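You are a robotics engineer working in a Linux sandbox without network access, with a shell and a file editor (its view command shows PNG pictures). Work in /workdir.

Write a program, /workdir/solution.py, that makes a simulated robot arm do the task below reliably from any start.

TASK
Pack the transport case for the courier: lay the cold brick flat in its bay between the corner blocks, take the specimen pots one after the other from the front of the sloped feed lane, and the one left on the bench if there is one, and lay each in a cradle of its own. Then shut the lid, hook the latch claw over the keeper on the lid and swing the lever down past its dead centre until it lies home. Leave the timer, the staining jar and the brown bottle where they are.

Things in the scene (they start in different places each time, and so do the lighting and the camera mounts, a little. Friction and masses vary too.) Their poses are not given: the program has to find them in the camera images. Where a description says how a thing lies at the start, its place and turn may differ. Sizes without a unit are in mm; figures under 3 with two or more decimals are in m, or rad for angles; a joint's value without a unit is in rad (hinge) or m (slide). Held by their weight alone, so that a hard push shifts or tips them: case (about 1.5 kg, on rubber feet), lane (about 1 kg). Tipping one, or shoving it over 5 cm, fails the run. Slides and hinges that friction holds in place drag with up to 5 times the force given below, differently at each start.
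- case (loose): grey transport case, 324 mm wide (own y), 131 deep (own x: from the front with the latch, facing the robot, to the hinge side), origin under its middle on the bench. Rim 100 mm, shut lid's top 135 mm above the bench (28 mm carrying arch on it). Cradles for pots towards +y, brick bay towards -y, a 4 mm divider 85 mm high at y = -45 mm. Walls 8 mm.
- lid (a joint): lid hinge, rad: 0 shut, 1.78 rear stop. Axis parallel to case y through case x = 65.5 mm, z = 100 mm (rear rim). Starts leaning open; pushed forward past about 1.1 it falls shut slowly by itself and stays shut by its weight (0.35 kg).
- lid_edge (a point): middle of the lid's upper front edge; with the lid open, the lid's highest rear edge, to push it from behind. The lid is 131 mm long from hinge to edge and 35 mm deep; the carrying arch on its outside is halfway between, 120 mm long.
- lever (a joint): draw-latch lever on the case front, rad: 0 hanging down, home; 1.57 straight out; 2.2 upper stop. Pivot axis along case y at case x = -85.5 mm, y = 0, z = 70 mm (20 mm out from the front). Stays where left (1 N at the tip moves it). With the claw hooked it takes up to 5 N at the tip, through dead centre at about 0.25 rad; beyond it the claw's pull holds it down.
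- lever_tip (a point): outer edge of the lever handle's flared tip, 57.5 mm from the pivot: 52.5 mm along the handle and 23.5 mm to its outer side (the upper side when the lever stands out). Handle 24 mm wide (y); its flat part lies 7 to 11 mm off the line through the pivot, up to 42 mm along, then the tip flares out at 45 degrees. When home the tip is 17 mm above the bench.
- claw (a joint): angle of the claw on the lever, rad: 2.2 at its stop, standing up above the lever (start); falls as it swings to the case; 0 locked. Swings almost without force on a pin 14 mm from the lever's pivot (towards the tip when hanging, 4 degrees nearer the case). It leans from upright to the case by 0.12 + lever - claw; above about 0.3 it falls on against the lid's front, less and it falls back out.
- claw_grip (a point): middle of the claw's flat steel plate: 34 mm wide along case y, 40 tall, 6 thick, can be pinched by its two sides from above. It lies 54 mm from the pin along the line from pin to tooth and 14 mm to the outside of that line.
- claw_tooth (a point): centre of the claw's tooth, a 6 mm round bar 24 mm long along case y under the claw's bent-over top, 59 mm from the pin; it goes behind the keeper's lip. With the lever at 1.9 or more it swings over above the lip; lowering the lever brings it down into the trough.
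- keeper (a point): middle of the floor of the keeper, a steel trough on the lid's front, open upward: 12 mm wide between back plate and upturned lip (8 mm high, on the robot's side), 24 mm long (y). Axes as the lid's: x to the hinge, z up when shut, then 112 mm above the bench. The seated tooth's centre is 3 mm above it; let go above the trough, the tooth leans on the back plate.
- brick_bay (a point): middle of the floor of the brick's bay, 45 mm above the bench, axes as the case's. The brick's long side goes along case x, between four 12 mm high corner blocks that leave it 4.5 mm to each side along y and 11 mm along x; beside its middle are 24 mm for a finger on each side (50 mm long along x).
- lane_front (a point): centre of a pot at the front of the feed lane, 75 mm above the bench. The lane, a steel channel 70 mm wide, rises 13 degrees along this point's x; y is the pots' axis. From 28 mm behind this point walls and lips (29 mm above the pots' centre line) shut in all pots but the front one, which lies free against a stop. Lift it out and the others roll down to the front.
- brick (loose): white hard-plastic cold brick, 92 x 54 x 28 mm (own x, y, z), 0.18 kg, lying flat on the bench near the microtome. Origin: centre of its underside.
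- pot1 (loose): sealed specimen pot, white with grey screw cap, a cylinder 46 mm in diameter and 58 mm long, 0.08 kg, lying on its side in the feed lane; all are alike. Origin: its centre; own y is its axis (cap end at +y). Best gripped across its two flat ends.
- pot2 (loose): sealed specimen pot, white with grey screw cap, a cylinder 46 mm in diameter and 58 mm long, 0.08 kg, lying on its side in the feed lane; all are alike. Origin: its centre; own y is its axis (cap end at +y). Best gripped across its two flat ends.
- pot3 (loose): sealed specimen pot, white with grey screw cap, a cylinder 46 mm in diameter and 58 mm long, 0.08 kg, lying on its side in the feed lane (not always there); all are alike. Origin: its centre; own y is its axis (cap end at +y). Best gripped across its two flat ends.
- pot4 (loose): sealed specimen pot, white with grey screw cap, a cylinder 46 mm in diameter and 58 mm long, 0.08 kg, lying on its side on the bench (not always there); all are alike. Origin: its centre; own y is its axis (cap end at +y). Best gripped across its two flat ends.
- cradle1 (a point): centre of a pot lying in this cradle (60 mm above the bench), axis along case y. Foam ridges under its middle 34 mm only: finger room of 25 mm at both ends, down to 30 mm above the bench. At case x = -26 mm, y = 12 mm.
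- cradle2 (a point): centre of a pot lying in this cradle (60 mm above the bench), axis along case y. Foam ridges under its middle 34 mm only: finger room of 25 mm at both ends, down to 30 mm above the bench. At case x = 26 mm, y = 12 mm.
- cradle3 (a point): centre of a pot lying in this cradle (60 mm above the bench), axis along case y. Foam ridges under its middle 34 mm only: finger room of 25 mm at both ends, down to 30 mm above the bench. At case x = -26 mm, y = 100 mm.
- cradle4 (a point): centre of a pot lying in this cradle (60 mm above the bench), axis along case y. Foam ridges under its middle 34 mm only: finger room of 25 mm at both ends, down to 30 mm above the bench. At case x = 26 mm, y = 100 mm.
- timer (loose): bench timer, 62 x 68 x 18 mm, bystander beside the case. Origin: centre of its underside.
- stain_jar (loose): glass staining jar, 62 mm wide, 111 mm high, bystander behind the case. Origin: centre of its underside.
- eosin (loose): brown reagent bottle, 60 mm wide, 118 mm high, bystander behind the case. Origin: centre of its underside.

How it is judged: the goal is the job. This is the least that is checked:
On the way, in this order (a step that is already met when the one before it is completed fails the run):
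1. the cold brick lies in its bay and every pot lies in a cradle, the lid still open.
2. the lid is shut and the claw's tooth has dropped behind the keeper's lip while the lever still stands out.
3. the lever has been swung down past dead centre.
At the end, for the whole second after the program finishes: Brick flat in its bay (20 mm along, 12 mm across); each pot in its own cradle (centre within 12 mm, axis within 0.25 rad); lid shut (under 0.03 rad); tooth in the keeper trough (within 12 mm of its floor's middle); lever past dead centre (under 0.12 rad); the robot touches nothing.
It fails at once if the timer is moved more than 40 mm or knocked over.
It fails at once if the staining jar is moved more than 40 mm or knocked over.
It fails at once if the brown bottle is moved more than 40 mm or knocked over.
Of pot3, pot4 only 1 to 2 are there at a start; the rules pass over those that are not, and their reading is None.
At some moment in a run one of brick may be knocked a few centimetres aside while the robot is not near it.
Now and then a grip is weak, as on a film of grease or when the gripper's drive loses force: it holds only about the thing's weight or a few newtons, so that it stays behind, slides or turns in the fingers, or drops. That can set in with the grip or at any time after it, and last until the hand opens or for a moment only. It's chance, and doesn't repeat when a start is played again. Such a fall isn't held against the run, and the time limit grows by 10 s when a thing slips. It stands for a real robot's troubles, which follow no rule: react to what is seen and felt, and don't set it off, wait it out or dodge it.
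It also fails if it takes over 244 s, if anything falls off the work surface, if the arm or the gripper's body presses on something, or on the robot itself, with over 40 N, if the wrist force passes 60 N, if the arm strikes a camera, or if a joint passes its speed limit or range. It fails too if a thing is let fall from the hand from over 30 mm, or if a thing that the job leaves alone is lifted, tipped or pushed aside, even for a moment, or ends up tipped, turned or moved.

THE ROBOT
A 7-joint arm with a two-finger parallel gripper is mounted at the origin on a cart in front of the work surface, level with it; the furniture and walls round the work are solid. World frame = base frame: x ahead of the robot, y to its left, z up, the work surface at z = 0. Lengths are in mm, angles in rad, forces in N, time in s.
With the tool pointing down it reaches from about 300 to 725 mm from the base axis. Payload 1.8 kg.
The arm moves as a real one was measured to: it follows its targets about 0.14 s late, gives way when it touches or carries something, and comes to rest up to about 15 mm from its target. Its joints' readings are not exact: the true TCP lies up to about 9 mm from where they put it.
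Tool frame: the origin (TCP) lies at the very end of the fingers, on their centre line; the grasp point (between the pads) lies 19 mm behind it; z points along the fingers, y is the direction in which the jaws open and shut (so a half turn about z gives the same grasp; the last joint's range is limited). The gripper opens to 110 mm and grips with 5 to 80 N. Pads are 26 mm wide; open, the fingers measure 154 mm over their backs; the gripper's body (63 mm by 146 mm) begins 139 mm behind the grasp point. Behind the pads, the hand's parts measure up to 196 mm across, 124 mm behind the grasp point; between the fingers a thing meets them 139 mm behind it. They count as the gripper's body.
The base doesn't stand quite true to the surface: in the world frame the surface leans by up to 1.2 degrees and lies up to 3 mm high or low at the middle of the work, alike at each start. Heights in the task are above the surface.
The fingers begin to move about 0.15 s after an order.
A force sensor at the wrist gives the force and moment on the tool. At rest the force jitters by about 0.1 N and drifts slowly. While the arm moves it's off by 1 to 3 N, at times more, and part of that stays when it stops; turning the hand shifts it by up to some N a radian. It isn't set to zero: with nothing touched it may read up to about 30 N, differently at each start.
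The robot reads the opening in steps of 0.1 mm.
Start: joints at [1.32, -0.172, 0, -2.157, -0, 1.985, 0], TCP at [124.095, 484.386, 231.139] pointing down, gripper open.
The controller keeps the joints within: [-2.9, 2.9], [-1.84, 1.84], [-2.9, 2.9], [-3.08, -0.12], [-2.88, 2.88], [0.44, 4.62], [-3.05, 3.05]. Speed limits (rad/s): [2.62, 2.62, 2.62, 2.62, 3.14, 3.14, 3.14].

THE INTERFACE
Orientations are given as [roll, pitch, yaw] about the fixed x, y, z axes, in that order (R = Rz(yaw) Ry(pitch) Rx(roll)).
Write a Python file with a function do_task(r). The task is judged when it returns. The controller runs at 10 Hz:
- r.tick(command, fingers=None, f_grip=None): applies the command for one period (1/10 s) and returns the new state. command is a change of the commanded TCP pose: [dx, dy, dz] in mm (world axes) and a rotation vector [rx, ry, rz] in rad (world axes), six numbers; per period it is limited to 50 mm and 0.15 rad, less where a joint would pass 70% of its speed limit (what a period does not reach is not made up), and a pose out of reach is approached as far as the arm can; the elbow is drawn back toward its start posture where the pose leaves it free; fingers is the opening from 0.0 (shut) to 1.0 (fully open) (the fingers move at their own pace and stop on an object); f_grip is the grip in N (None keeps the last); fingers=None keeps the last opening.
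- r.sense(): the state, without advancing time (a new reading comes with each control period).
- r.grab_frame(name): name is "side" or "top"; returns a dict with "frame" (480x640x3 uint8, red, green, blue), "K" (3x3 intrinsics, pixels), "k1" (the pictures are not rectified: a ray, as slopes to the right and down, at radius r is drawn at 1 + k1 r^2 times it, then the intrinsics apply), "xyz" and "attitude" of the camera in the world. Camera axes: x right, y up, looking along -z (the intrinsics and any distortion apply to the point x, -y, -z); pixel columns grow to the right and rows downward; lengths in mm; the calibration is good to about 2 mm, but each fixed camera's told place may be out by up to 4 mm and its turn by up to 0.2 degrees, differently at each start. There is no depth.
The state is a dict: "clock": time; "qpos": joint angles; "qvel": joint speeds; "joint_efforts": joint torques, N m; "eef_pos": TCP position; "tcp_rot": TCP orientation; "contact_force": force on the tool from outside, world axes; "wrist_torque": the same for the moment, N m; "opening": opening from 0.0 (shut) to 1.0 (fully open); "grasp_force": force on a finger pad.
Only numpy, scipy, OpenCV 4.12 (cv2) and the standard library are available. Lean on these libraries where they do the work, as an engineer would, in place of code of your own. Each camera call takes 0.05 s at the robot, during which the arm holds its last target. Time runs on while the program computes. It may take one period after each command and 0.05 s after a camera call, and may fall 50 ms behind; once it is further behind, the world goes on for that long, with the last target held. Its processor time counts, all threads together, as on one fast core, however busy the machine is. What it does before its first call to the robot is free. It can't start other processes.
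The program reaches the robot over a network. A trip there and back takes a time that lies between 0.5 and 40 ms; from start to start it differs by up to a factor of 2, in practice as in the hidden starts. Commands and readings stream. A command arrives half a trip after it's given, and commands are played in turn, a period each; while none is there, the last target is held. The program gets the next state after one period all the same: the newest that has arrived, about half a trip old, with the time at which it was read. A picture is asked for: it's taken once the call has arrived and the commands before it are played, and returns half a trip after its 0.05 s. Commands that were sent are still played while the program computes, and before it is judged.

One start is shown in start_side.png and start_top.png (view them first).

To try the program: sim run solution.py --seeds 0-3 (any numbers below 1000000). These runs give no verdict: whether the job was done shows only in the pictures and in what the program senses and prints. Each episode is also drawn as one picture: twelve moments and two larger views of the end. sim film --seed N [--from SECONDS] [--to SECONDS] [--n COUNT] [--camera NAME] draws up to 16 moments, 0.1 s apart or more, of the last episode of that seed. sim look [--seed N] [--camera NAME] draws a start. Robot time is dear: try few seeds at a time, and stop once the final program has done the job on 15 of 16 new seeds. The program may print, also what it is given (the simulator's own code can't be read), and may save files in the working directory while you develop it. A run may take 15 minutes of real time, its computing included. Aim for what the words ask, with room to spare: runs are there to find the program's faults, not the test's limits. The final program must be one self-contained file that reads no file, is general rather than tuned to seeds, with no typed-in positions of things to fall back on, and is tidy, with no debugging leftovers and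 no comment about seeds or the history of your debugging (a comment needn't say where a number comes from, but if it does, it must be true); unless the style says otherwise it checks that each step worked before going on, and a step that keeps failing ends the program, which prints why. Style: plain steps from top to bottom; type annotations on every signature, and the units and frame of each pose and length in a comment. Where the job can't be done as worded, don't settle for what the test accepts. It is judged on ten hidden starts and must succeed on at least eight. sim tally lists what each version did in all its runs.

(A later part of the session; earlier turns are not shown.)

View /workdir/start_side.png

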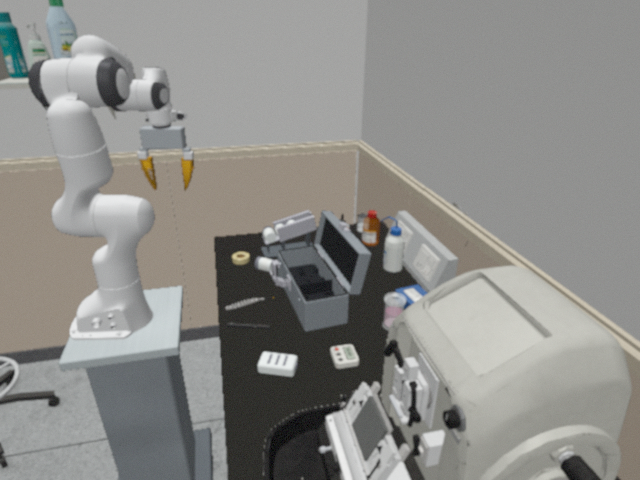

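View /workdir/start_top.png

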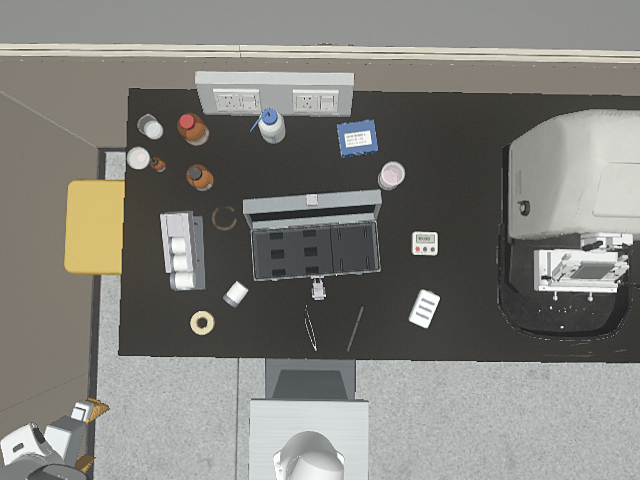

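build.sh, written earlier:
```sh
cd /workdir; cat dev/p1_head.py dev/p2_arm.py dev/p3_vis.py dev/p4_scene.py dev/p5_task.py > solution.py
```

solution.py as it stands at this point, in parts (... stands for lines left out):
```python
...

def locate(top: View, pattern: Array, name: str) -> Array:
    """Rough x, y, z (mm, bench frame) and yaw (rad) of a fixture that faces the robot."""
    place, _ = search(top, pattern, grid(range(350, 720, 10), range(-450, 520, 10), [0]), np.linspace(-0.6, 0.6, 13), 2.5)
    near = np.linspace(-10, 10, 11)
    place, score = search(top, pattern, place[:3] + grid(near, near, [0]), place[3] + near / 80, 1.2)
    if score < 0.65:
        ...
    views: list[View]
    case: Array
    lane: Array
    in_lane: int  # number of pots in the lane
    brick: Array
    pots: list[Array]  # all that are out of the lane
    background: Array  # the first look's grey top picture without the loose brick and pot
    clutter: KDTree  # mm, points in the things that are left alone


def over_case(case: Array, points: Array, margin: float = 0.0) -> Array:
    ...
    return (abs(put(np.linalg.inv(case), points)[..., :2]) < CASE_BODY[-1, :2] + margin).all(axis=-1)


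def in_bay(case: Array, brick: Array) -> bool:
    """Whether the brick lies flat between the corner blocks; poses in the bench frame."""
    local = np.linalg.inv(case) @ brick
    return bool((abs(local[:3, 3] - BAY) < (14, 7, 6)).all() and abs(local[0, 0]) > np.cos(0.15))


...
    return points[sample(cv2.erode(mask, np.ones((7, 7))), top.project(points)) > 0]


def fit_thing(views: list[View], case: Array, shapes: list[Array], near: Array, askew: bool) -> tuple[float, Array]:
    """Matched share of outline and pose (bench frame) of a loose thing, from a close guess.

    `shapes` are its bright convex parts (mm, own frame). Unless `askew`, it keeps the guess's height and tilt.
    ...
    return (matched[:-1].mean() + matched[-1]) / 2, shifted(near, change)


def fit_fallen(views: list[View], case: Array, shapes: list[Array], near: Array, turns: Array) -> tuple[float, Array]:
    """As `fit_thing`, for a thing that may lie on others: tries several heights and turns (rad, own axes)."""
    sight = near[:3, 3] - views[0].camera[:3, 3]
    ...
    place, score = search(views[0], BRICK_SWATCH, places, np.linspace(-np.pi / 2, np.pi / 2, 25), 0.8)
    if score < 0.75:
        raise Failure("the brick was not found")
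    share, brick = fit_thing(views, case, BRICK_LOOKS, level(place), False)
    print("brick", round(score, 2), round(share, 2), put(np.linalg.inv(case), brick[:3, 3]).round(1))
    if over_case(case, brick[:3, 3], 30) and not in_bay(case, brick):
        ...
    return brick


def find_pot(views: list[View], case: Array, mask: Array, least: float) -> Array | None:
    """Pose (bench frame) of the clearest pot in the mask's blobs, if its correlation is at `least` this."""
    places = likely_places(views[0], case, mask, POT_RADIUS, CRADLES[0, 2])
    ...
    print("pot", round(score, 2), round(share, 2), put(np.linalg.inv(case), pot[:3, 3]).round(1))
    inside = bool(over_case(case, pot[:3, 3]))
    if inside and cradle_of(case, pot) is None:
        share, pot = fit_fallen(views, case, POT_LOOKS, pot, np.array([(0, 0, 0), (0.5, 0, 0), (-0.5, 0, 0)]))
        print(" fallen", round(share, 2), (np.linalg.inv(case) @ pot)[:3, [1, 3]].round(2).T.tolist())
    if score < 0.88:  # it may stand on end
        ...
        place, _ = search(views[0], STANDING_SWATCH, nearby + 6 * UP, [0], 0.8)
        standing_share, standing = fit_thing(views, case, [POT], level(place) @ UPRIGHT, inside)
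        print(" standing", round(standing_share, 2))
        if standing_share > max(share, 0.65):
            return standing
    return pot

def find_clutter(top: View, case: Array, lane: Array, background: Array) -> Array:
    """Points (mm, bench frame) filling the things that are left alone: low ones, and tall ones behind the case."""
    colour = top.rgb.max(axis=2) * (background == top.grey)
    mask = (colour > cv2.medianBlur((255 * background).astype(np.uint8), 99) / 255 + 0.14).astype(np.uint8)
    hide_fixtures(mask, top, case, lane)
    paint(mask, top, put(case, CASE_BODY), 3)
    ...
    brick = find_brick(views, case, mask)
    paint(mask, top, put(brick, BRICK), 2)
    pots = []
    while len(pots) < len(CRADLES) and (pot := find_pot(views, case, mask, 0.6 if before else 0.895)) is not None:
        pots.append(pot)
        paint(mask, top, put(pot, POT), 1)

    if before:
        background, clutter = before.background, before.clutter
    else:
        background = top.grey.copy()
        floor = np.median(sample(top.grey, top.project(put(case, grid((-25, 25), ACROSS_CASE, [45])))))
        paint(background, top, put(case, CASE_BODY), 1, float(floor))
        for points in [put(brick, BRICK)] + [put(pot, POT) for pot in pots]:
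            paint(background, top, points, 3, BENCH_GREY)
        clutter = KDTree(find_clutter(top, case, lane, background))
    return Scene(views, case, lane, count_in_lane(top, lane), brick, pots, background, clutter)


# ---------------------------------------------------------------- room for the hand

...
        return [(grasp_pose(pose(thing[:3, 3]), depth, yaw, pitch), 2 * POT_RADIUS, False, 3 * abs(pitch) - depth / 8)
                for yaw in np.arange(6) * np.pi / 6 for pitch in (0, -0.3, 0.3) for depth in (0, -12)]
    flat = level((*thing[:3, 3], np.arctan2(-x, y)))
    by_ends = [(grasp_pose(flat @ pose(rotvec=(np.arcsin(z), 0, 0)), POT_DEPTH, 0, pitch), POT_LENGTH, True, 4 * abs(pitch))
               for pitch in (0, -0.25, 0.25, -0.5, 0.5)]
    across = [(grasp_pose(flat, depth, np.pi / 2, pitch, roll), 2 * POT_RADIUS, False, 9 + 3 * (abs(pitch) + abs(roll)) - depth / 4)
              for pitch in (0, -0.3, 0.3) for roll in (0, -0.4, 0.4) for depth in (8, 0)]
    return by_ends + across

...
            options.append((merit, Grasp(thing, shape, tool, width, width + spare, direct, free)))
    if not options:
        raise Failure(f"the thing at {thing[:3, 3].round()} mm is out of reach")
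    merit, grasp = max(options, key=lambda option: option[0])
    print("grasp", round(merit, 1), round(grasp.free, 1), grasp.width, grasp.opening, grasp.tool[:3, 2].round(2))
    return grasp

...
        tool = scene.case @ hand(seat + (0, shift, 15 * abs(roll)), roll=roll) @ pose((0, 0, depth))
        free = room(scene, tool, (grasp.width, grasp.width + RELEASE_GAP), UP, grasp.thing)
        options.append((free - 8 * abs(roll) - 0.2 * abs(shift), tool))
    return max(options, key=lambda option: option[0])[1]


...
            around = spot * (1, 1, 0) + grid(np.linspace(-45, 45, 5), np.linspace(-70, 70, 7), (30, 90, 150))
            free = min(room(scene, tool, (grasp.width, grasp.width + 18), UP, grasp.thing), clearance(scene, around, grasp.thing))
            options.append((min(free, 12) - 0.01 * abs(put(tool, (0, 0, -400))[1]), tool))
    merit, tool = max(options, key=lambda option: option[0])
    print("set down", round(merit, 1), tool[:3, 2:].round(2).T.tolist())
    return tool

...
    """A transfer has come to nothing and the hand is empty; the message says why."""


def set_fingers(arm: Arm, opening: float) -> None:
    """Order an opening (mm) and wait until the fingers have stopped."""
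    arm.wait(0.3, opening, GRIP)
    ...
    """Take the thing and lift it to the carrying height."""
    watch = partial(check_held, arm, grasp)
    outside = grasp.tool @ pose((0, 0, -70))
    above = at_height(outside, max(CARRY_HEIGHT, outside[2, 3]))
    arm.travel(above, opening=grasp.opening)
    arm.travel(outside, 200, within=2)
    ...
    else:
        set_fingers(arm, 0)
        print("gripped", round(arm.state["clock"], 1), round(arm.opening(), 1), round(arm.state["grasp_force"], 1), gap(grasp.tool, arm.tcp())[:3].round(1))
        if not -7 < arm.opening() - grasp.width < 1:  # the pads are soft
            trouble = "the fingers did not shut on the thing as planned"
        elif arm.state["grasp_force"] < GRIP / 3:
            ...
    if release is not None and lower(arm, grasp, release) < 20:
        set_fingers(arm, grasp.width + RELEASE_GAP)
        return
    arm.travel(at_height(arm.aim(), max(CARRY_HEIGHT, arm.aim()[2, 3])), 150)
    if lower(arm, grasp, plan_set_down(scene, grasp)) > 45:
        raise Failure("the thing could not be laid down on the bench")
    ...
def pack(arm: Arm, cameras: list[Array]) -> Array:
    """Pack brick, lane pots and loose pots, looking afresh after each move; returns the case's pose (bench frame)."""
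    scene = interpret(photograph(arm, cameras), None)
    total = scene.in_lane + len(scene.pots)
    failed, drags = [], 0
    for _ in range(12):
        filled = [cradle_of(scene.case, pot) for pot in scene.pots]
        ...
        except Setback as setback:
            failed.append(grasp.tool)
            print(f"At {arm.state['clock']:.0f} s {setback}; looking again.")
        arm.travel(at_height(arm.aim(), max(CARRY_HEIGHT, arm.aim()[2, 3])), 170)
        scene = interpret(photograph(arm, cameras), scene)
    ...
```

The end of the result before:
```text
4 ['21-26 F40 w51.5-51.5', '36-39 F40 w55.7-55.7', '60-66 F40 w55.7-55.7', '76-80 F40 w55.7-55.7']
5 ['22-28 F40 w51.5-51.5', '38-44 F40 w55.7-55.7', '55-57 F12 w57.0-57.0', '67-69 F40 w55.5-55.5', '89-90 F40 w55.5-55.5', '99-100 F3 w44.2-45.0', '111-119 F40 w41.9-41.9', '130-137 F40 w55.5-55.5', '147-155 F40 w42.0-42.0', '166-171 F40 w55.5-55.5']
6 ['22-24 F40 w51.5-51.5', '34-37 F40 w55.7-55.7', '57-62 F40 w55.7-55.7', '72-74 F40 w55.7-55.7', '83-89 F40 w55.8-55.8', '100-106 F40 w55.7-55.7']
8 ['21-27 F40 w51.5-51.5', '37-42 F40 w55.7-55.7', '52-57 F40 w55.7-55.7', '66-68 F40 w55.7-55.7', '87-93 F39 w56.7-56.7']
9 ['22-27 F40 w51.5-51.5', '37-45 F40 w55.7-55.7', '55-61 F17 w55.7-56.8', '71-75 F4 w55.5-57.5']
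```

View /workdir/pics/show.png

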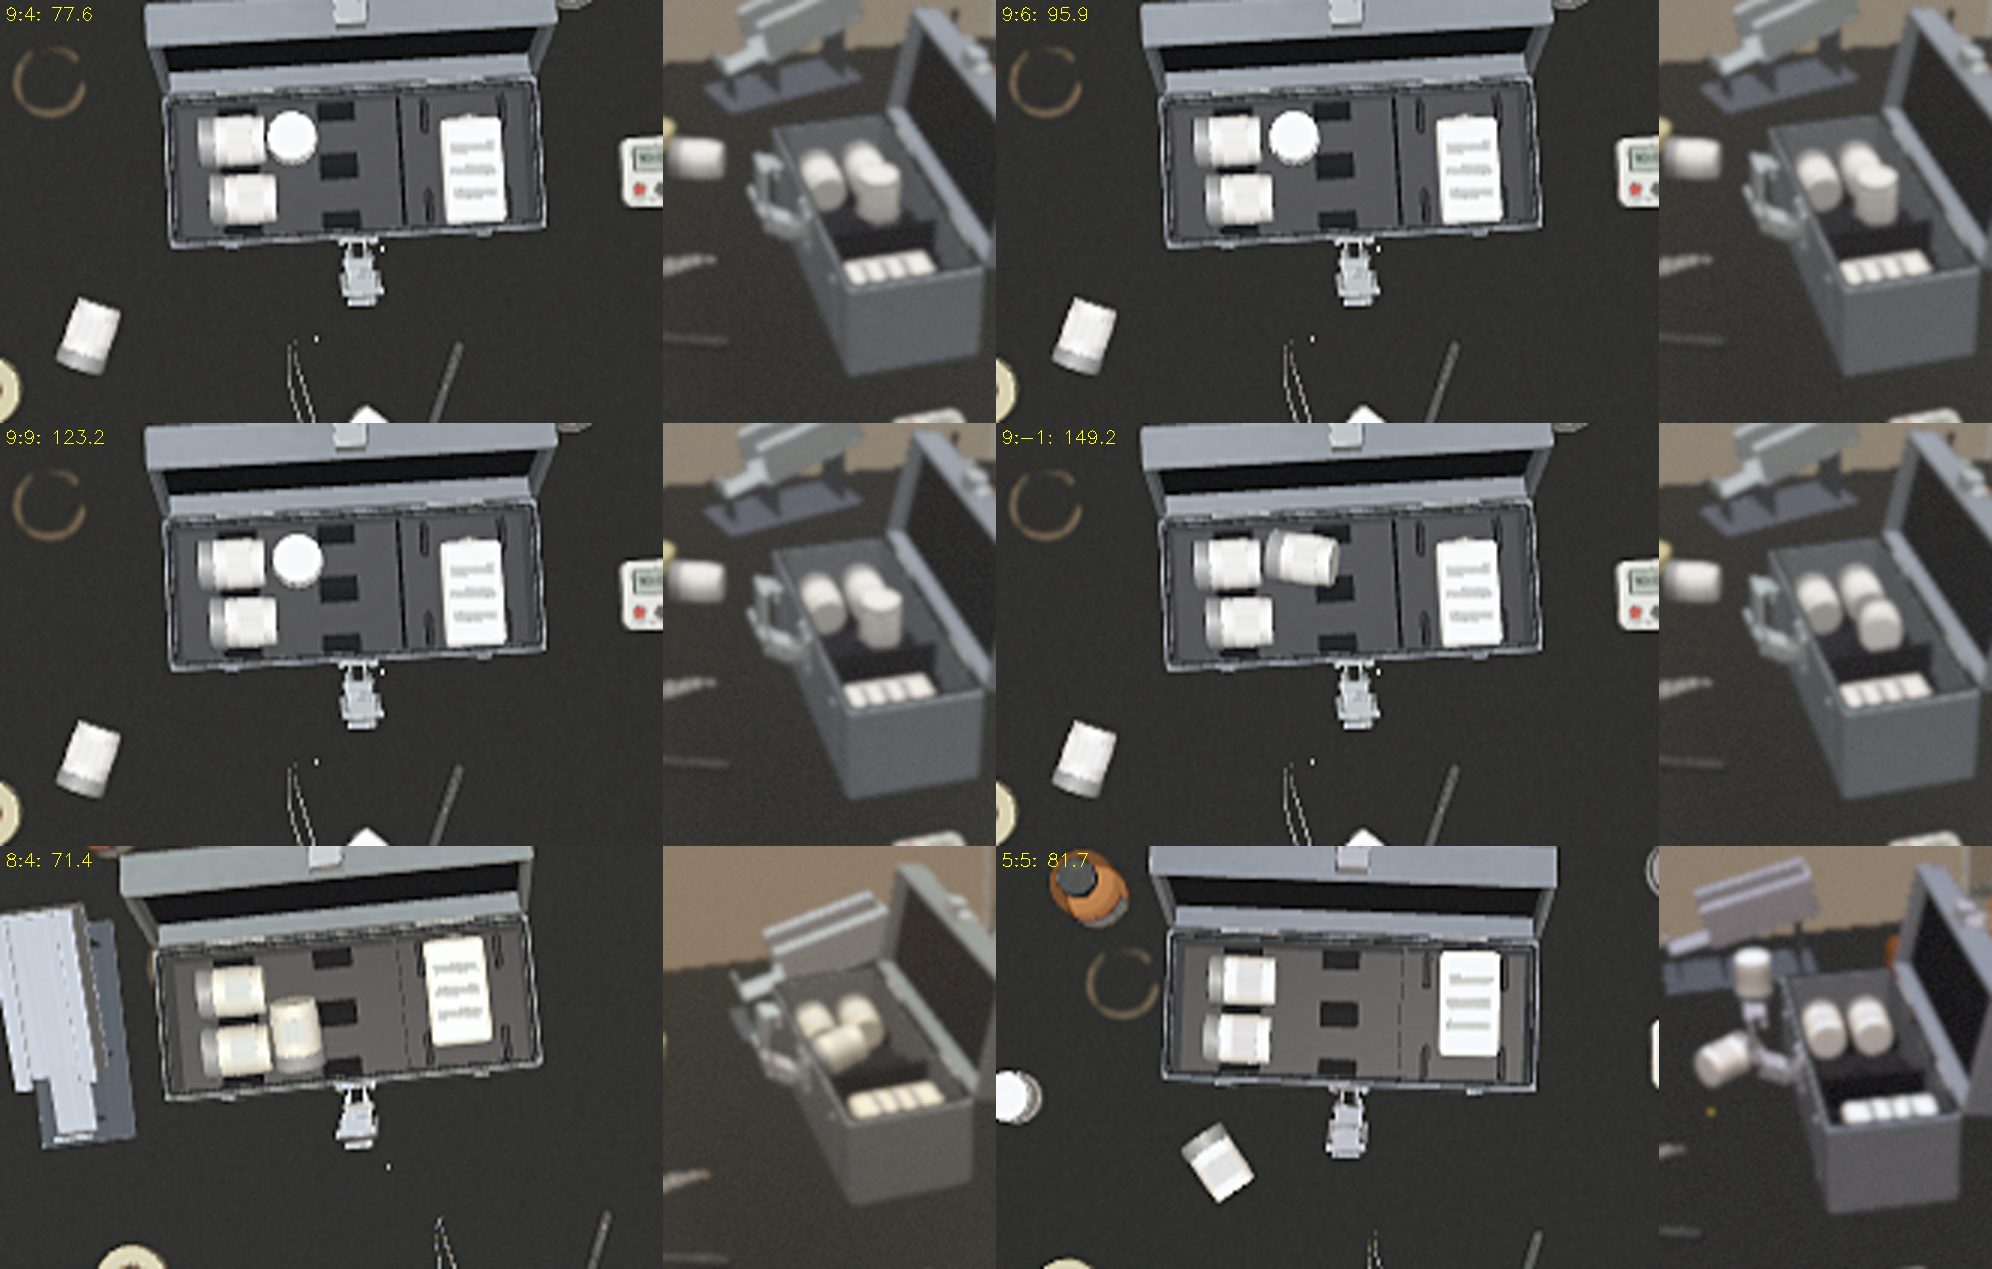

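```bash
cd /workdir; python3 - <<'E'
import re
def rep(a,b):
    global s
    assert s.count(a)>=1,a
    s=s.replace(a,b)
s=open('dev/p4_scene.py').read()
rep("standing_share > max(share, 0.65)","standing_share > share")
rep('''    pots = []
    while len(pots) < len(CRADLES) and (pot := find_pot(views, case, mask, 0.6 if before else 0.895)) is not None:
        pots.append(pot)
        paint(mask, top, put(pot, POT), 1)

    if before:
        background, clutter = before.background, before.clutter
    else:
        background = top.grey.copy()
        floor = np.median(sample(top.grey, top.project(put(case, grid((-25, 25), ACROSS_CASE, [45])))))
        paint(background, top, put(case, CASE_BODY), 1, float(floor))
        for points in [put(brick, BRICK)] + [put(pot, POT) for pot in pots]:
            paint(background, top, points, 3, BENCH_GREY)
        clutter = KDTree(find_clutter(top, case, lane, background))
    return Scene(views, case, lane, count_in_lane(top, lane), brick, pots, background, clutter)
''','''    in_lane, pots = count_in_lane(top, lane), []
    while in_lane + len(pots) < (before.total if before else len(CRADLES)):
        pot = find_pot(views, case, mask, 0.6 if before else 0.88)
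        if pot is None:
            break
        pots.append(pot)
        paint(mask, top, put(pot, POT), 1)
    if before:
        return Scene(views, case, lane, brick, pots, in_lane, before.total, before.background, before.clutter)

    background = top.grey.copy()
    floor = np.median(sample(top.grey, top.project(put(case, grid((-25, 25), ACROSS_CASE, [45])))))
    paint(background, top, put(case, CASE_BODY), 1, float(floor))
    for points in [put(brick, BRICK)] + [put(pot, POT) for pot in pots]:
        paint(background, top, points, 3, BENCH_GREY)
    clutter = KDTree(find_clutter(top, case, lane, background))
    return Scene(views, case, lane, brick, pots, in_lane, in_lane + len(pots), background, clutter)
''')
rep('''    in_lane: int  # number of pots in the lane
    brick: Array
    pots: list[Array]  # all that are out of the lane
''','''    brick: Array
    pots: list[Array]  # all that are out of the lane
    in_lane: int  # number of pots in the lane
    total: int  # number of pots at the first look
''')
a=s.index("    share, brick = fit_thing(");b=s.index("def find_pot(")
s=s[:a]+'''    _, brick = fit_thing(views, case, BRICK_LOOKS, level(place), False)
    if over_case(case, brick[:3, 3]) and not in_bay(case, brick):
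        tilts = [(0, 0, 0), (0.4, 0, 0), (-0.4, 0, 0), (0, 0.4, 0), (0, -0.4, 0)]
        _, brick = fit_fallen(views, case, BRICK_LOOKS, brick, tilts)
    return brick


'''+s[b:]
rep("np.array([(0, 0, 0), (0.5, 0, 0), (-0.5, 0, 0)])","[(0, 0, 0), (0.5, 0, 0), (-0.5, 0, 0)]")
rep("near: Array, turns: Array) -> tuple[float, Array]:","near: Array,\n               turns: list[Numbers]) -> tuple[float, Array]:")
s=re.sub(r'(?m)^ *print\(.*\n','',s)
rep('''    place, _ = search(top, pattern, grid(range(350, 720, 10), range(-450, 520, 10), [0]), np.linspace(-0.6, 0.6, 13), 2.5)
''','''    places = grid(range(350, 720, 10), range(-450, 520, 10), [0])
    place, _ = search(top, pattern, places, np.linspace(-0.6, 0.6, 13), 2.5)
''')
rep("    colour = top.rgb.max(axis=2) * (background == top.grey)\n","    colour = top.rgb.max(axis=2) * (background == top.grey)  # leaves out what was painted over\n")
open('dev/p4_scene.py','w').write(s)

s=open('dev/p5_task.py').read()
s=re.sub(r'(?m)^ *print\("(grasp|set down|unmoved|gripped|lowered|dragged|claw|lever|tip)".*\n','',s)
rep("    merit, grasp = max(options, key=lambda option: option[0])\n    return grasp","    return max(options, key=lambda option: option[0])[1]")
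rep("    merit, tool = max(options, key=lambda option: option[0])\n    return tool","    return max(options, key=lambda option: option[0])[1]")
rep("if not -7 < arm.opening() - grasp.width < 1:  # the pads are soft","if not (-7 if grasp.direct else -15) < arm.opening() - grasp.width < 1:  # the pads are soft")
rep("    total = scene.in_lane + len(scene.pots)\n","")
rep("< total:","< scene.total:");rep("{total}","{scene.total}")
rep('''    by_ends = [(grasp_pose(flat @ pose(rotvec=(np.arcsin(z), 0, 0)), POT_DEPTH, 0, pitch), POT_LENGTH, True, 4 * abs(pitch))
               for pitch in (0, -0.25, 0.25, -0.5, 0.5)]
    across = [(grasp_pose(flat, depth, np.pi / 2, pitch, roll), 2 * POT_RADIUS, False, 9 + 3 * (abs(pitch) + abs(roll)) - depth / 4)
''','''    sloped = flat @ pose(rotvec=(np.arcsin(z), 0, 0))
    by_ends = [(grasp_pose(sloped, POT_DEPTH, 0, pitch), POT_LENGTH, True, 4 * abs(pitch))
               for pitch in (0, -0.25, 0.25, -0.5, 0.5)]
    across = [(grasp_pose(flat, depth, np.pi / 2, pitch, roll), 2 * POT_RADIUS, False,
               9 + 3 * (abs(pitch) + abs(roll)) - depth / 4)
''')
rep("arm.travel(at_height(arm.aim(), max(CARRY_HEIGHT, arm.aim()[2, 3])), ","arm.travel(aloft(arm.aim()), ")
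rep("above = at_height(outside, max(CARRY_HEIGHT, outside[2, 3]))","above = aloft(outside)")
rep("def set_fingers(",'''def aloft(tool: Array) -> Array:
    """The tool pose (bench frame), raised to at least the carrying height."""
    return at_height(tool, max(CARRY_HEIGHT, tool[2, 3]))


def set_fingers(''')
open('dev/p5_task.py','w').write(s)
E
bash dev/build.sh; awk 'length>120{print FILENAME": "FNR": "length}' solution.py; grep -n "print\|lambda" solution.py; sed -n '/hand and cameras/,$p' solution.py
```

```text
solution.py: 763: 121
solution.py: 821: 130
582:    return max(fits, key=lambda fit: fit[0])
790:    return max(options, key=lambda option: option[0])[1]
804:    return max(options, key=lambda option: option[0])[1]
823:    return max(options, key=lambda option: option[0])[1]
954:            grasp = plan_grasp(scene, max(in_the_way, key=lambda pot: pot[2, 3]), failed)
976:            print(f"At {arm.state['clock']:.0f} s {setback}; looking again.")
1089:        print(f"Packed, shut and latched after {arm.state['clock']:.0f} s.")
1091:        print(f"Stopped after {arm.state['clock']:.0f} s: {failure}.")
# ---------------------------------------------------------------- hand and cameras

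# The work surface's pose in the world frame (mm, rad), measured by touch; it is alike at each start.
BENCH = pose((0, 0, -7.75), (0.0022, -0.0155, 0))
# Distance behind the tip and thickness of a finger there (mm), measured in close-up pictures.
FINGER_PROFILE = np.array([(0, 1.8), (10, 7.8), (20, 13.3), (30, 18.1), (40, 22.4), (55, 27.7), (72, 32.3)])
FINGER_HALF_WIDTH = 13.0  # mm, along tool x
SHUT_FINGERS = np.vstack([grid((-12.6, 12.6), (-t, t), [-d]) for d, t in FINGER_PROFILE])  # mm, tool frame
FINGER_ROOTS = grid((-16, 16), (-42, 42), (-72, -150))  # mm, tool frame
# Tool poses (world frame) above everything on the bench. Pitched fingers show in both cameras.
CALIBRATION_POSES = [hand((420, 340, 190), 0.3, 0.5), hand((510, 60, 190), 0, 0.5), hand((520, -20, 190)),
                     hand((430, -260, 180), -0.2, 0.5), hand((400, -260, 150))]
LOOKOUT = hand((310, 0, 200))  # bench frame: here the arm hides little of the bench
CAMERAS = ("top", "side")


def calibrate(arm: Arm) -> list[Array]:
    """Fit joint and camera errors to pictures of the fingers; returns the cameras' poses, bench frame."""
    sights = []  # joint angles, camera number, view
    for target in CALIBRATION_POSES:
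        arm.travel(target, within=1.5, opening=0)
        arm.wait(0.2)
        for number, name in enumerate(CAMERAS):
            if name == "side" or target[2, 2] > -0.95:
                view = View([arm.robot.grab_frame(name)])
                sights.append((arm.robot.sense()["qpos"], number, view))

    def outlines(errors: Array) -> list[Array]:
        pixels = []
        for joints, number, view in sights:
            tool = tool_pose(joints + errors[:7])
            camera = shifted(view.camera, errors[7:].reshape(2, 6)[number])
            pixels += [view.project(put(tool, part), camera) for part in (SHUT_FINGERS, FINGER_ROOTS)]
        return pixels

    parts = []
    for _, _, view in sights:
        light = cv2.pow(view.rgb, 2.2)
        parts += [(view, light[..., 0] - light[..., 2]), (view, None)]  # the fingers are orange
    spread = [0.004] * 7 + ([2.5] * 3 + [0.002] * 3) * 2  # rad per joint; mm and rad per camera
    errors, matched = fit_outlines(parts, outlines, np.zeros(19), spread, (6, 3, 2, 1.5))
    if np.median(matched) < 0.6:
        raise Failure("the fingers were not found in the pictures")
    arm.joint_errors, arm.world = errors[:7], np.linalg.inv(BENCH)
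    told = {number: view.camera for _, number, view in sights}
    return [arm.world @ shifted(told[number], error) for number, error in enumerate(errors[7:].reshape(2, 6))]


def photograph(arm: Arm, cameras: list[Array]) -> list[View]:
    """Withdraw the arm and take the top and the side view; camera poses in the bench frame."""
    arm.travel(LOOKOUT, opening=0)
    arm.wait(0.4)
    return [View([arm.robot.grab_frame(name) for _ in range(2)], camera) for name, camera in zip(CAMERAS, cameras)]


# ---------------------------------------------------------------- case and lane

BENCH_GREY = 0.2
LID_OPEN = 1.78  # rad
CASE_BODY = grid((-65.5, 65.5), (-162, 162), (3, 100))  # mm, case frame
LID = grid((-131, 0), (-162, 162), (0, 34))  # mm, lid frame
LID_TOP = grid((-130, 0.6), (-161.7, 161.7), [32.5])  # mm, lid frame: its bright face, as it shows when shut
SLOPE = np.radians(13)
LANE_FRONT = pose((0, 0, 75), (0, -SLOPE, 0))  # lane frame: the front pot, x up the slope
LANE_CHANNEL = grid((29, 171), (-35, 35), (-27.5, 28.5))  # mm, frame of LANE_FRONT
LANE_FOOT = grid((-25.5, 173.5), (-41, 41), (0, 3))  # mm, lane frame


def lid_pose(angle: float) -> Array:
    """The lid's frame (on the hinge; the case's axes when shut) in the case frame; angle in rad."""
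    return pose((65.5, 0, 100), (0, angle, 0))


def level(place: Numbers) -> Array:
    """Pose of an upright thing from x, y, z (mm) and yaw (rad)."""
    return pose(place[:3], (0, 0, place[3]))


ACROSS_CASE = np.linspace(-150, 150, 9)  # mm, case y
CASE_SWATCH = swatch(
    (put(lid_pose(LID_OPEN), grid([-131], ACROSS_CASE, (8, 26))), 0.65),  # the lid's front
    (put(lid_pose(LID_OPEN), grid([-131], ACROSS_CASE[1:-1], (-8, 42))), 0.15),
    (put(lid_pose(LID_OPEN), grid([-131], (-155, 155), (6, 13, 21, 28))), 0.65),
    (put(lid_pose(LID_OPEN), grid([-131], (-169, 169), (6, 13, 21, 28))), BENCH_GREY),
    (put(lid_pose(LID_OPEN), grid([-8], ACROSS_CASE, [12])), 0.6),
    (grid((-48, 0, 48), (12, 100), [45]), 0.15),  # cradle ridges
    (grid((-48, 0, 48), (-25, 56, 135), [30]), 0.33),
    (grid([-76], (-150, -100, -50, 50, 100, 150), [100]), BENCH_GREY),
    (grid((-45, 0, 45), (-172, 172), [100]), BENCH_GREY),
    (grid(np.linspace(-90, -118, 5), (-6, 6), [115]), 0.75),  # latch
    (grid(np.linspace(-90, -118, 5), (-28, 28), [115]), BENCH_GREY))
ALONG_LANE = np.linspace(40, 160, 6)  # mm, lane x
LANE_SWATCH = swatch(
    (put(LANE_FRONT, grid(ALONG_LANE, (-26, 0, 26), [29])), 0.8),
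    (put(LANE_FRONT, grid((-16, 0, 16), (-20, -5, 10), [17])), 0.9),
    (put(LANE_FRONT, grid(ALONG_LANE, [43], [29])), BENCH_GREY),
    (put(LANE_FRONT, grid([181], np.linspace(-30, 30, 5), [0])), BENCH_GREY),
    (grid([-36], np.linspace(-30, 30, 5), [40]), BENCH_GREY),
    (grid(ALONG_LANE, [-49], [0]), BENCH_GREY),
    (grid(ALONG_LANE, [-32], [0]), 0.45))


def locate(top: View, pattern: Array, name: str) -> Array:
    """Rough x, y, z (mm, bench frame) and yaw (rad) of a fixture that faces the robot."""
    places = grid(range(350, 720, 10), range(-450, 520, 10), [0])
    place, _ = search(top, pattern, places, np.linspace(-0.6, 0.6, 13), 2.5)
    near = np.linspace(-10, 10, 11)
    place, score = search(top, pattern, place[:3] + grid(near, near, [0]), place[3] + near / 80, 1.2)
    if score < 0.65:
        raise Failure(f"the {name} was not found")
    return place


def fit_case(views: list[View], near: Array) -> Array:
    """The open case's pose (bench frame), from a close guess."""
    def outlines(p: Array) -> list[Array]:
        case = near @ level((p[0], p[1], 0, p[2]))
        return [view.project(put(case, part)) for view in views for part in (CASE_BODY, put(lid_pose(p[3]), LID))]

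    parts = [(view, view.light) for view in views for _ in range(2)]
    p, matched = fit_outlines(parts, outlines, (0, 0, 0, LID_OPEN), (5, 5, 0.03, 0.03))
    if matched[:2].mean() < 0.4:
        raise Failure("the open case's outline was not found")
    return near @ level((p[0], p[1], 0, p[2]))


def fit_shut_lid(views: list[View], near: Array) -> tuple[Array, float]:
    """The case's pose (bench frame) and lid angle (rad; infinite if far from shut), from the lid's top face."""
    def outlines(p: Array) -> list[Array]:
        lid = near @ level((p[0], p[1], 0, p[2])) @ lid_pose(p[3])
        return [view.project(put(lid, LID_TOP)) for view in views]

    p, matched = fit_outlines([(view, view.light) for view in views], outlines, (0, 0, 0, 0), (3, 3, 0.02, 0.05))
    return near @ level((p[0], p[1], 0, p[2])), p[3] if matched[0] > 0.6 and p[3] > -0.07 else np.inf


def fit_lane(views: list[View], near: Array) -> Array:
    """The lane's pose (bench frame), from a close guess."""
    def outlines(p: Array) -> list[Array]:
        lane = near @ level((p[0], p[1], 0, p[2]))
        return [view.project(put(lane, part))
                for view in views for part in (put(LANE_FRONT, LANE_CHANNEL), LANE_FOOT, put(LANE_FRONT, POT))]

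    parts = [(view, image) for view in views for image in (view.light, view.light, None)]
    p, matched = fit_outlines(parts, outlines, (0, 0, 0), (5, 5, 0.04))
    if matched[0] < 0.4:
        raise Failure("the lane's outline was not found")
    return near @ level((p[0], p[1], 0, p[2]))


# ---------------------------------------------------------------- brick and pots

POT_RADIUS, POT_LENGTH = 23.0, 58.0  # mm
POT = cylinder(POT_RADIUS, -29, 29)  # mm, from its centre, the cap towards +y
UPRIGHT = pose(rotvec=(np.pi / 2, 0, 0))  # turns a lying pot cap up
BRICK = grid((-46, 46), (-27, 27), (-14, 14))  # mm, from its centre
# Their bright parts (mm, own frames), a little smaller than the things because rounded edges are shaded.
POT_LOOKS = [cylinder(21.3, -28.5, 14.5), cylinder(21.3, -28.5, 28.5)]  # without and with the cap
BRICK_LOOKS = [grid((-45.7, 45.7), (-25.5, 25.5), (-8, 14))]

POT_SWATCH = swatch(
    (grid((-15, 0, 15), (-22, -6, 10), [17]), 0.9),
    (grid((-15, -5, 5, 15), [23], [17]), 0.55),
    (grid((-28, 28), (-20, 0, 20), [0]), BENCH_GREY),
    (grid((-15, 0, 15), (-38, 36), [15]), BENCH_GREY))
BRICK_SWATCH = swatch(
    (grid(np.linspace(-40, 40, 7), (-21, 21), [14]), 0.9),
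    (grid((-38, -30, 30, 38), (-8, 8), [14]), 0.9),
    (grid(np.linspace(-40, 40, 7), (-36, 36), [10]), BENCH_GREY),
    (grid((-55, 55), (-18, 0, 18), [10]), BENCH_GREY))
STANDING_SWATCH = swatch((put(UPRIGHT, cylinder(15, 29, 29)), 0.8), (put(UPRIGHT, cylinder(31, 0, 0)), BENCH_GREY))
LATCH = grid((-128, -66), (-19, 19), (55, 152))  # mm, case frame, as it starts
BAY = np.array([0, -100.7, 59])  # mm, case frame: centre of the packed brick
# Centres of packed pots (mm, case frame). The pair by the wall is filled first, while there is room to lean.
CRADLES = np.array([(26, 100, 60), (-26, 100, 60), (26, 12, 60), (-26, 12, 60)])
BENCH_PLACES = grid(range(260, 780, 4), range(-500, 520, 4), [0])  # mm, bench frame: where things are looked for


@dataclass
class Scene:
    """What one look shows. Poses are in the bench frame; those of brick and pots are of their centres."""
    views: list[View]
    case: Array
    lane: Array
    brick: Array
    pots: list[Array]  # all that are out of the lane
    in_lane: int  # number of pots in the lane
    total: int  # number of pots at the first look
    background: Array  # the first look's grey top picture without the loose brick and pot
    clutter: KDTree  # mm, points in the things that are left alone


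def over_case(case: Array, points: Array, margin: float = 0.0) -> Array:
    """Which points (mm, bench frame) are over the case's body, grown by `margin` mm."""
    return (abs(put(np.linalg.inv(case), points)[..., :2]) < CASE_BODY[-1, :2] + margin).all(axis=-1)


def in_bay(case: Array, brick: Array) -> bool:
    """Whether the brick lies flat between the corner blocks; poses in the bench frame."""
    local = np.linalg.inv(case) @ brick
    return bool((abs(local[:3, 3] - BAY) < (14, 7, 6)).all() and abs(local[0, 0]) > np.cos(0.15))


def cradle_of(case: Array, pot: Array) -> int | None:
    """Number of the cradle that the pot lies in, if any; poses in the bench frame."""
    local = np.linalg.inv(case) @ pot
    fits = (abs(local[:3, 3] - CRADLES) < (7, 9, 12)).all(axis=1) & (abs(local[1, 1]) > np.cos(0.15))
    return int(fits.argmax()) if fits.any() else None


def paint(image: Array, view: View, points: Array, border: int, value: float = 0.0) -> None:
    """Paint over the hull of these points (mm, bench frame) and `border` pixels round it."""
    hull = cv2.convexHull(view.project(points).round().astype(np.int32))
    cv2.fillConvexPoly(image, hull, value)
    cv2.polylines(image, [hull], True, value, 2 * border)


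def likely_places(top: View, case: Array, mask: Array, on_bench: float, packed: float) -> Array:
    """Centres (mm, bench frame) well inside the mask's blobs, at these heights (mm) outside and inside the case."""
    points = np.vstack([BENCH_PLACES[over_case(case, BENCH_PLACES)] + packed * UP,
                        BENCH_PLACES[~over_case(case, BENCH_PLACES, 12)] + on_bench * UP])
    return points[sample(cv2.erode(mask, np.ones((7, 7))), top.project(points)) > 0]


def fit_thing(views: list[View], case: Array, shapes: list[Array], near: Array, askew: bool) -> tuple[float, Array]:
    """Matched share of outline and pose (bench frame) of a loose thing, from a close guess.

    `shapes` are its bright convex parts (mm, own frame). Unless `askew`, it keeps the guess's height and tilt.
    """
    top, side = views
    near_wall = grid((-65.5, 65.5), (-162, -154), (3, 100))  # mm, case frame
    hider = side.project(put(case, near_wall if over_case(case, near[:3, 3]) else CASE_BODY))

    def outlines(change: Array) -> list[Array]:
        placed = [put(shifted(near, change), shape) for shape in shapes]
        return [top.project(points) for points in placed] + [side.project(placed[0]), hider]

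    parts = [(None, top.grey)] * len(shapes) + [(side, side.light), (side, None)]
    spread = (4, 4, 10, 0.2, 0.2, 0.15) if askew else (4, 4, 0.3, 0.003, 0.003, 0.15)
    change, matched = fit_outlines(parts, outlines, np.zeros(6), spread, (2.5, 2, 1.5))
    return (matched[:-1].mean() + matched[-1]) / 2, shifted(near, change)


def fit_fallen(views: list[View], case: Array, shapes: list[Array], near: Array,
               turns: list[Numbers]) -> tuple[float, Array]:
    """As `fit_thing`, for a thing that may lie on others: tries several heights and turns (rad, own axes)."""
    sight = near[:3, 3] - views[0].camera[:3, 3]
    fits = [fit_thing(views, case, shapes, shifted(near, sight / sight[2] * rise) @ pose(rotvec=turn), True)
            for rise, turn in itertools.product((3, 22, 42), turns)]
    return max(fits, key=lambda fit: fit[0])


def find_brick(views: list[View], case: Array, mask: Array) -> Array:
    """The brick's pose (bench frame), looked for in the mask's blobs."""
    places = likely_places(views[0], case, mask, BRICK[-1, 2], BAY[2])
    place, score = search(views[0], BRICK_SWATCH, places, np.linspace(-np.pi / 2, np.pi / 2, 25), 0.8)
    if score < 0.75:
        raise Failure("the brick was not found")
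    _, brick = fit_thing(views, case, BRICK_LOOKS, level(place), False)
    if over_case(case, brick[:3, 3]) and not in_bay(case, brick):
        tilts = [(0, 0, 0), (0.4, 0, 0), (-0.4, 0, 0), (0, 0.4, 0), (0, -0.4, 0)]
        _, brick = fit_fallen(views, case, BRICK_LOOKS, brick, tilts)
    return brick


def find_pot(views: list[View], case: Array, mask: Array, least: float) -> Array | None:
    """Pose (bench frame) of the clearest pot in the mask's blobs, if its correlation is at `least` this."""
    places = likely_places(views[0], case, mask, POT_RADIUS, CRADLES[0, 2])
    place, score = search(views[0], POT_SWATCH, places, np.linspace(-np.pi, np.pi, 33), 0.8)
    if score < least:
        return None
    share, pot = fit_thing(views, case, POT_LOOKS, level(place), False)
< truncated lines 283-452 >
...n (8, 0)]
    return by_ends + across


def plan_grasp(scene: Scene, thing: Array, failed: list[Array]) -> Grasp:
    """The best grasp of the brick or a loose pot, shunning the `failed` tool poses; all in the bench frame."""
    shape = BRICK if thing is scene.brick else POT
    options = []
    for (tool, width, direct, awkward), spare in itertools.product(ways_to_take(thing, shape), (18, 12, 7)):
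        if reachable(tool) and reachable(tool @ pose((0, 0, -70))):
            free = room(scene, tool, (width, width + spare), -tool[:3, 2], thing)
            tried = sum((abs(gap(tool, other)) < (6, 6, 6, 0.15, 0.15, 0.15)).all() for other in failed)
            merit = min(free, spare / 2) + 2 * min(free - 2, 0) - awkward - 4 * tried
            options.append((merit, Grasp(thing, shape, tool, width, width + spare, direct, free)))
    if not options:
        raise Failure(f"the thing at {thing[:3, 3].round()} mm is out of reach")
    return max(options, key=lambda option: option[0])[1]


def plan_release(scene: Scene, grasp: Grasp, seat: Array) -> Array:
    """The roomiest tool pose (bench frame) that lays the held thing at `seat` (mm, case frame).

    Next to an end wall the hand leans away from it a little.
    """
    depth, shifts = (BRICK_DEPTH, [0]) if grasp.shape is BRICK else (POT_DEPTH, (-3, -1.5, 0, 1.5, 3))
    options = []
    for shift, roll in itertools.product(shifts, (-0.06, -0.03, 0, 0.05, 0.1)):
        tool = scene.case @ hand(seat + (0, shift, 15 * abs(roll)), roll=roll) @ pose((0, 0, depth))
        free = room(scene, tool, (grasp.width, grasp.width + RELEASE_GAP), UP, grasp.thing)
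        options.append((free - 8 * abs(roll) - 0.2 * abs(shift), tool))
    return max(options, key=lambda option: option[0])[1]


def plan_set_down(scene: Scene, grasp: Grasp) -> Array:
    """Tool pose (bench frame) that lays the held thing on a free part of the bench, ready for a direct grasp."""
    held = np.linalg.inv(grasp.tool) @ grasp.thing
    yaw, pitch = 0.0, 0.0
    if not grasp.direct:
        yaw = np.copysign(np.pi / 2, grasp.tool[1, 0])
        pitch = np.clip(np.arctan2(held[2, 1] * np.copysign(1, held[0, 1]), abs(held[0, 1])), -0.95, 0.95)
    turned = hand((0, 0, 0), yaw, pitch)
    points = put(turned @ held, grasp.shape)
    options = []
    for spot in grid((360, 390, 420), range(-240, 241, 40), [-points[:, 2].min()]):
        tool = shifted(turned, spot)
        if reachable(tool):
            around = spot * (1, 1, 0) + grid(np.linspace(-45, 45, 5), np.linspace(-70, 70, 7), (30, 90, 150))
            free = min(room(scene, tool, (grasp.width, grasp.width + 18), UP, grasp.thing), clearance(scene, around, grasp.thing))
            options.append((min(free, 12) - 0.01 * abs(put(tool, (0, 0, -400))[1]), tool))
    return max(options, key=lambda option: option[0])[1]


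# ---------------------------------------------------------------- packing

class Setback(Exception):
    """A transfer has come to nothing and the hand is empty; the message says why."""


def aloft(tool: Array) -> Array:
    """The tool pose (bench frame), raised to at least the carrying height."""
    return at_height(tool, max(CARRY_HEIGHT, tool[2, 3]))


def set_fingers(arm: Arm, opening: float) -> None:
    """Order an opening (mm) and wait until the fingers have stopped."""
    arm.wait(0.3, opening, GRIP)
    for _ in range(20):
        was = arm.opening()
        arm.wait(PERIOD)
        if abs(arm.opening() - was) < 0.3:
            return


def check_held(arm: Arm, grasp: Grasp) -> None:
    """Raise a Setback if the fingers have shut on nothing."""
    if arm.opening() < grasp.width / 2:
        raise Setback("the thing slipped out of the fingers")


def check_brick_unmoved(arm: Arm, scene: Scene) -> None:
    """Raise a Setback if the side camera no longer shows the brick where it was at the last look."""
    side = scene.views[1]
    pixels = side.project(put(scene.brick, grid(np.linspace(-56, 56, 15), np.linspace(-37, 37, 11), [14])))
    change = sample(View([arm.robot.grab_frame("side")]).grey, pixels) - sample(side.grey, pixels)
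    if np.mean(abs(change) > 0.25) > 0.08:
        raise Setback("the brick has moved")


def pick(arm: Arm, scene: Scene, grasp: Grasp) -> None:
    """Take the thing and lift it to the carrying height."""
    watch = partial(check_held, arm, grasp)
    outside = grasp.tool @ pose((0, 0, -70))
    above = aloft(outside)
    arm.travel(above, opening=grasp.opening)
    arm.travel(outside, 200, within=2)
    if grasp.shape is BRICK and not over_case(scene.case, grasp.thing[:3, 3]):
        check_brick_unmoved(arm, scene)

    arm.move(grasp.tool, 90, within=1, limit=7)
    trouble = None
    if np.linalg.norm(gap(grasp.tool, arm.tcp())[:3]) > 12:
        trouble = "the fingers were stopped on the way in"
    else:
        set_fingers(arm, 0)
        if not (-7 if grasp.direct else -15) < arm.opening() - grasp.width < 1:  # the pads are soft
            trouble = "the fingers did not shut on the thing as planned"
        elif arm.state["grasp_force"] < GRIP / 3:
            trouble = "the grip is too weak"
        elif not arm.move(outside, 130, limit=12, watch=watch):
            trouble = "the thing is caught"
            arm.move(grasp.tool, 90, within=2, limit=6)
    if trouble:
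        set_fingers(arm, grasp.opening)
        arm.travel(outside, 130)
        raise Setback(trouble)
    arm.travel(above, watch=watch)


def lower(arm: Arm, grasp: Grasp, tool: Array) -> float:
    """Carry the held thing over `tool` (bench frame) and lower it by feel; returns how far short (mm) it stopped."""
    watch = partial(check_held, arm, grasp)
    arm.travel(at_height(tool, CARRY_HEIGHT), watch=watch)
    if arm.move(shifted(tool, 85 * UP), 200, within=1.5, limit=10, watch=watch):
        arm.move(tool, 90, within=1, limit=6, watch=watch)
    return arm.tcp()[2, 3] - tool[2, 3]


def transfer(arm: Arm, scene: Scene, grasp: Grasp, seat: Array) -> None:
    """Move a thing to `seat` (mm, case frame), or else to the bench for a better grasp."""
    if grasp.free < -4:
        raise Failure(f"there is no room to grasp the thing at {grasp.thing[:3, 3].round()} mm")
    release = plan_release(scene, grasp, seat) if grasp.direct else None
    pick(arm, scene, grasp)
    if release is not None and lower(arm, grasp, release) < 20:
        set_fingers(arm, grasp.width + RELEASE_GAP)
        return
    arm.travel(aloft(arm.aim()), 150)
    if lower(arm, grasp, plan_set_down(scene, grasp)) > 45:
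        raise Failure("the thing could not be laid down on the bench")
    set_fingers(arm, grasp.width + 18)
    arm.travel(arm.aim() @ pose((0, 0, -50)), 130)


def drag(arm: Arm, scene: Scene, grasp: Grasp, seat: Array) -> None:
    """Press the shut fingertips on a thing that lies beside `seat` (mm, case frame) and slide it there."""
    centre = put(np.linalg.inv(scene.case), grasp.thing[:3, 3])
    start = scene.case @ hand(centre + (grasp.shape[:, 2].max() + 10) * UP)
    way = scene.case[:3, :3] @ ((seat - centre) * (1, 1, 0))
    length, way = np.linalg.norm(way) + 4, way / np.linalg.norm(way)  # the first few mm only rock it
    arm.travel(at_height(start, CARRY_HEIGHT), opening=0)
    arm.move(start, 120, within=1.5, limit=6)
    arm.wait(0.3)
    arm.tare, sag, done = arm.state["contact_force"], arm.sag, 0.0
    for _ in range(70):
        pressure, here = arm.force()[2], arm.tcp()[:3, 3]
        if (here - start[:3, 3]) @ way > length - 1.5 or np.linalg.norm(arm.force()[:2]) > 9 or here[2] < seat[2]:
            break
        if pressure > 4:
            done = min(done + 1.5, length)
        arm.step(at_height(shifted(start, way * done), here[2] + np.clip(pressure - 7, -5, 5)))
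    arm.relax(sag)


def seat_beside(scene: Scene, thing: Array, seats: list[Array]) -> Array | None:
    """The one of these seats (mm, case frame) that the thing (bench frame) lies next to and in line with, if any."""
    local = np.linalg.inv(scene.case) @ thing
    near = [seat for seat in seats if (abs(local[:3, 3] - seat) < (14, 40, 22)).all()]
    return near[0] if near and abs(local[1, 1]) > 0.85 else None


def pack(arm: Arm, cameras: list[Array]) -> Array:
    """Pack brick, lane pots and loose pots, looking afresh after each move; returns the case's pose (bench frame)."""
    scene = interpret(photograph(arm, cameras), None)
    failed, drags = [], 0
    for _ in range(12):
        filled = [cradle_of(scene.case, pot) for pot in scene.pots]
        strays = [pot for pot, cradle in zip(scene.pots, filled) if cradle is None]
        in_the_way = [pot for pot in strays if over_case(scene.case, pot[:3, 3])]
        seats = [seat for number, seat in enumerate(CRADLES) if number not in filled]
        if in_the_way:
            grasp = plan_grasp(scene, max(in_the_way, key=lambda pot: pot[2, 3]), failed)
        elif not in_bay(scene.case, scene.brick):
            grasp, seats = plan_grasp(scene, scene.brick, failed), [BAY]
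        elif scene.in_lane and seats:
            grasp = lane_grasp(scene)
        elif strays:
            grasp = plan_grasp(scene, strays[0], failed)
        elif len(scene.pots) < scene.total:
            raise Failure(f"only {len(scene.pots)} of the {scene.total} pots can be found")
        else:
            return scene.case

        beside = seat_beside(scene, grasp.thing, seats)
        try:
            if beside is not None and drags < 2:
                drags += 1
                drag(arm, scene, grasp, beside)
            else:
                drags = 0
                transfer(arm, scene, grasp, seats[0])
        except Setback as setback:
            failed.append(grasp.tool)
            print(f"At {arm.state['clock']:.0f} s {setback}; looking again.")
        arm.travel(aloft(arm.aim()), 170)
        scene = interpret(photograph(arm, cameras), scene)
    raise Failure("the case is still not packed after twelve moves")


# ---------------------------------------------------------------- lid and latch

LEVER_PIVOT = np.array([-85.5, 0, 70])  # mm, case frame
PUSH_PITCH = 0.3  # rad; keeps the hand away from what the fingertips push
TRIES = 3


def pusher(case: Array, corner: Numbers, side: float = 1.0) -> Array:
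    """Tool pose (bench frame) with the fingertips' far corner (side -1: near corner) at `corner` (mm, case frame)."""
    return case @ hand(corner, pitch=PUSH_PITCH) @ pose((-side * FINGER_HALF_WIDTH, 0, 0))


def on_lever(case: Array, angle: float) -> Array:
    """Tool pose (bench frame) that presses on the lever at this angle (rad).

    At first the fingertips ride on the lever's tip, leaning so as to push along its arc.
    Once they lie flat on the flare, their corner stays in the crook of the handle.
    """
    lever = pose(LEVER_PIVOT, (0, angle, 0))
    flat = np.pi / 4 + PUSH_PITCH
    if angle > flat:
        return case @ hand(put(lever, (-23.5, 0, -52.5)), pitch=np.interp(angle, (flat, 1.9), (PUSH_PITCH, -0.25)))
    return pusher(case, put(lever, (-14.3, 0, -43.3)))


def latch_reach(top: View, case: Array, width: float, height: float) -> float:
    """Case x (mm) out to which the latch, seen from above at `height` mm, is at least `width` mm wide."""
    xs, ys = np.arange(-160.0, -85), np.arange(-25.0, 26)
    greys = sample(top.grey, top.project(put(case, grid(xs, ys, [height])))).reshape(len(xs), len(ys))
    wide = (greys > (greys.max() + 2 * np.median(greys)) / 3).sum(axis=1) >= width
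    wide = np.convolve(wide, np.ones(4), "valid") == 4
    return xs[wide.argmax()] if wide.any() else xs[-1]


def claw_is_over(top: View, case: Array) -> bool:
    """Whether the claw, which is wider than the lever, leans on the lid."""
    return latch_reach(top, case, 29, 115) > -106


def shut_lid(arm: Arm, cameras: list[Array], case: Array) -> None:
    """Tip the lid over from behind, so that it falls shut."""
    def behind(angle: float) -> Array:
        return pusher(case, put(lid_pose(angle), (-131, 0, 35)) + (6, 0, -18), -1)

    start = shifted(behind(LID_OPEN), 12 * case[:3, 0])
    for attempt in range(TRIES):
        arm.travel(at_height(LOOKOUT, 275), opening=0)
        arm.travel(at_height(start, 275))
        arm.travel(start, 150, within=3)
        for angle in (1.5, 1.2, 0.85 - 0.15 * attempt):
            arm.move(behind(angle), 90, limit=12)
        arm.wait(0.3)
        arm.travel(at_height(arm.aim(), 275))
        for _ in range(4):  # the lid sinks slowly
            if fit_shut_lid(photograph(arm, cameras), case)[1] < 0.03:
                return
    raise Failure("the lid does not shut")


def hook_claw(arm: Arm, cameras: list[Array], case: Array) -> None:
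    """Push the claw's plate until the claw falls against the lid, its tooth above the keeper."""
    for attempt in range(TRIES):
        arm.travel(pusher(case, (-140, 0, 170)))
        arm.travel(pusher(case, (-140, 0, 136)), 150, within=1.5)
        arm.move(pusher(case, (-90 + 3 * attempt, 0, 136)), 60, within=1.5, limit=5)
        arm.wait(0.3)
        arm.travel(pusher(case, (-130, 0, 170)), 120)
        if claw_is_over(photograph(arm, cameras)[0], case):
            return
    raise Failure("the claw does not stay over the keeper")


def swing_lever(arm: Arm, cameras: list[Array], case: Array) -> None:
    """Press the lever down along its arc until it lies home."""
    for _ in range(TRIES):
        angle = 2.1
        arm.travel(at_height(on_lever(case, angle), 175))
        arm.travel(shifted(on_lever(case, angle), 8 * UP), 150, within=1.5)
        arm.move(on_lever(case, angle), 50, limit=10)
        sag, at_end = arm.sag, 0
        for _ in range(120):
            if np.linalg.norm(gap(on_lever(case, angle), arm.tcp())[:3]) < 14:  # wait while the lever resists
                angle = max(angle - 0.05, -0.1)
            arm.step(on_lever(case, angle))
            at_end += angle == -0.1
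            if np.linalg.norm(arm.force()) > 20 or (at_end > 3 and np.linalg.norm(arm.force()) > 9) or at_end > 15:
                break
        arm.relax(sag)
        arm.travel(shifted(arm.aim(), 25 * UP - 35 * case[:3, 0]), 100)
        views = photograph(arm, cameras)
        case, lid = fit_shut_lid(views, case)
        if lid > 0.03 or not claw_is_over(views[0], case):
            raise Failure("the claw has come off the keeper")
        if latch_reach(views[0], case, 12, 20) > -115:  # home, the tip is at x = -109 mm
            return
    raise Failure("the lever does not go home")


def do_task(r: Any) -> None:
    """Pack the case, shut it and latch it."""
    arm = Arm(r)
    try:
        cameras = calibrate(arm)
        case = pack(arm, cameras)
        shut_lid(arm, cameras, case)
        hook_claw(arm, cameras, case)
        swing_lever(arm, cameras, case)
        print(f"Packed, shut and latched after {arm.state['clock']:.0f} s.")
    except Failure as failure:
        print(f"Stopped after {arm.state['clock']:.0f} s: {failure}.")
```

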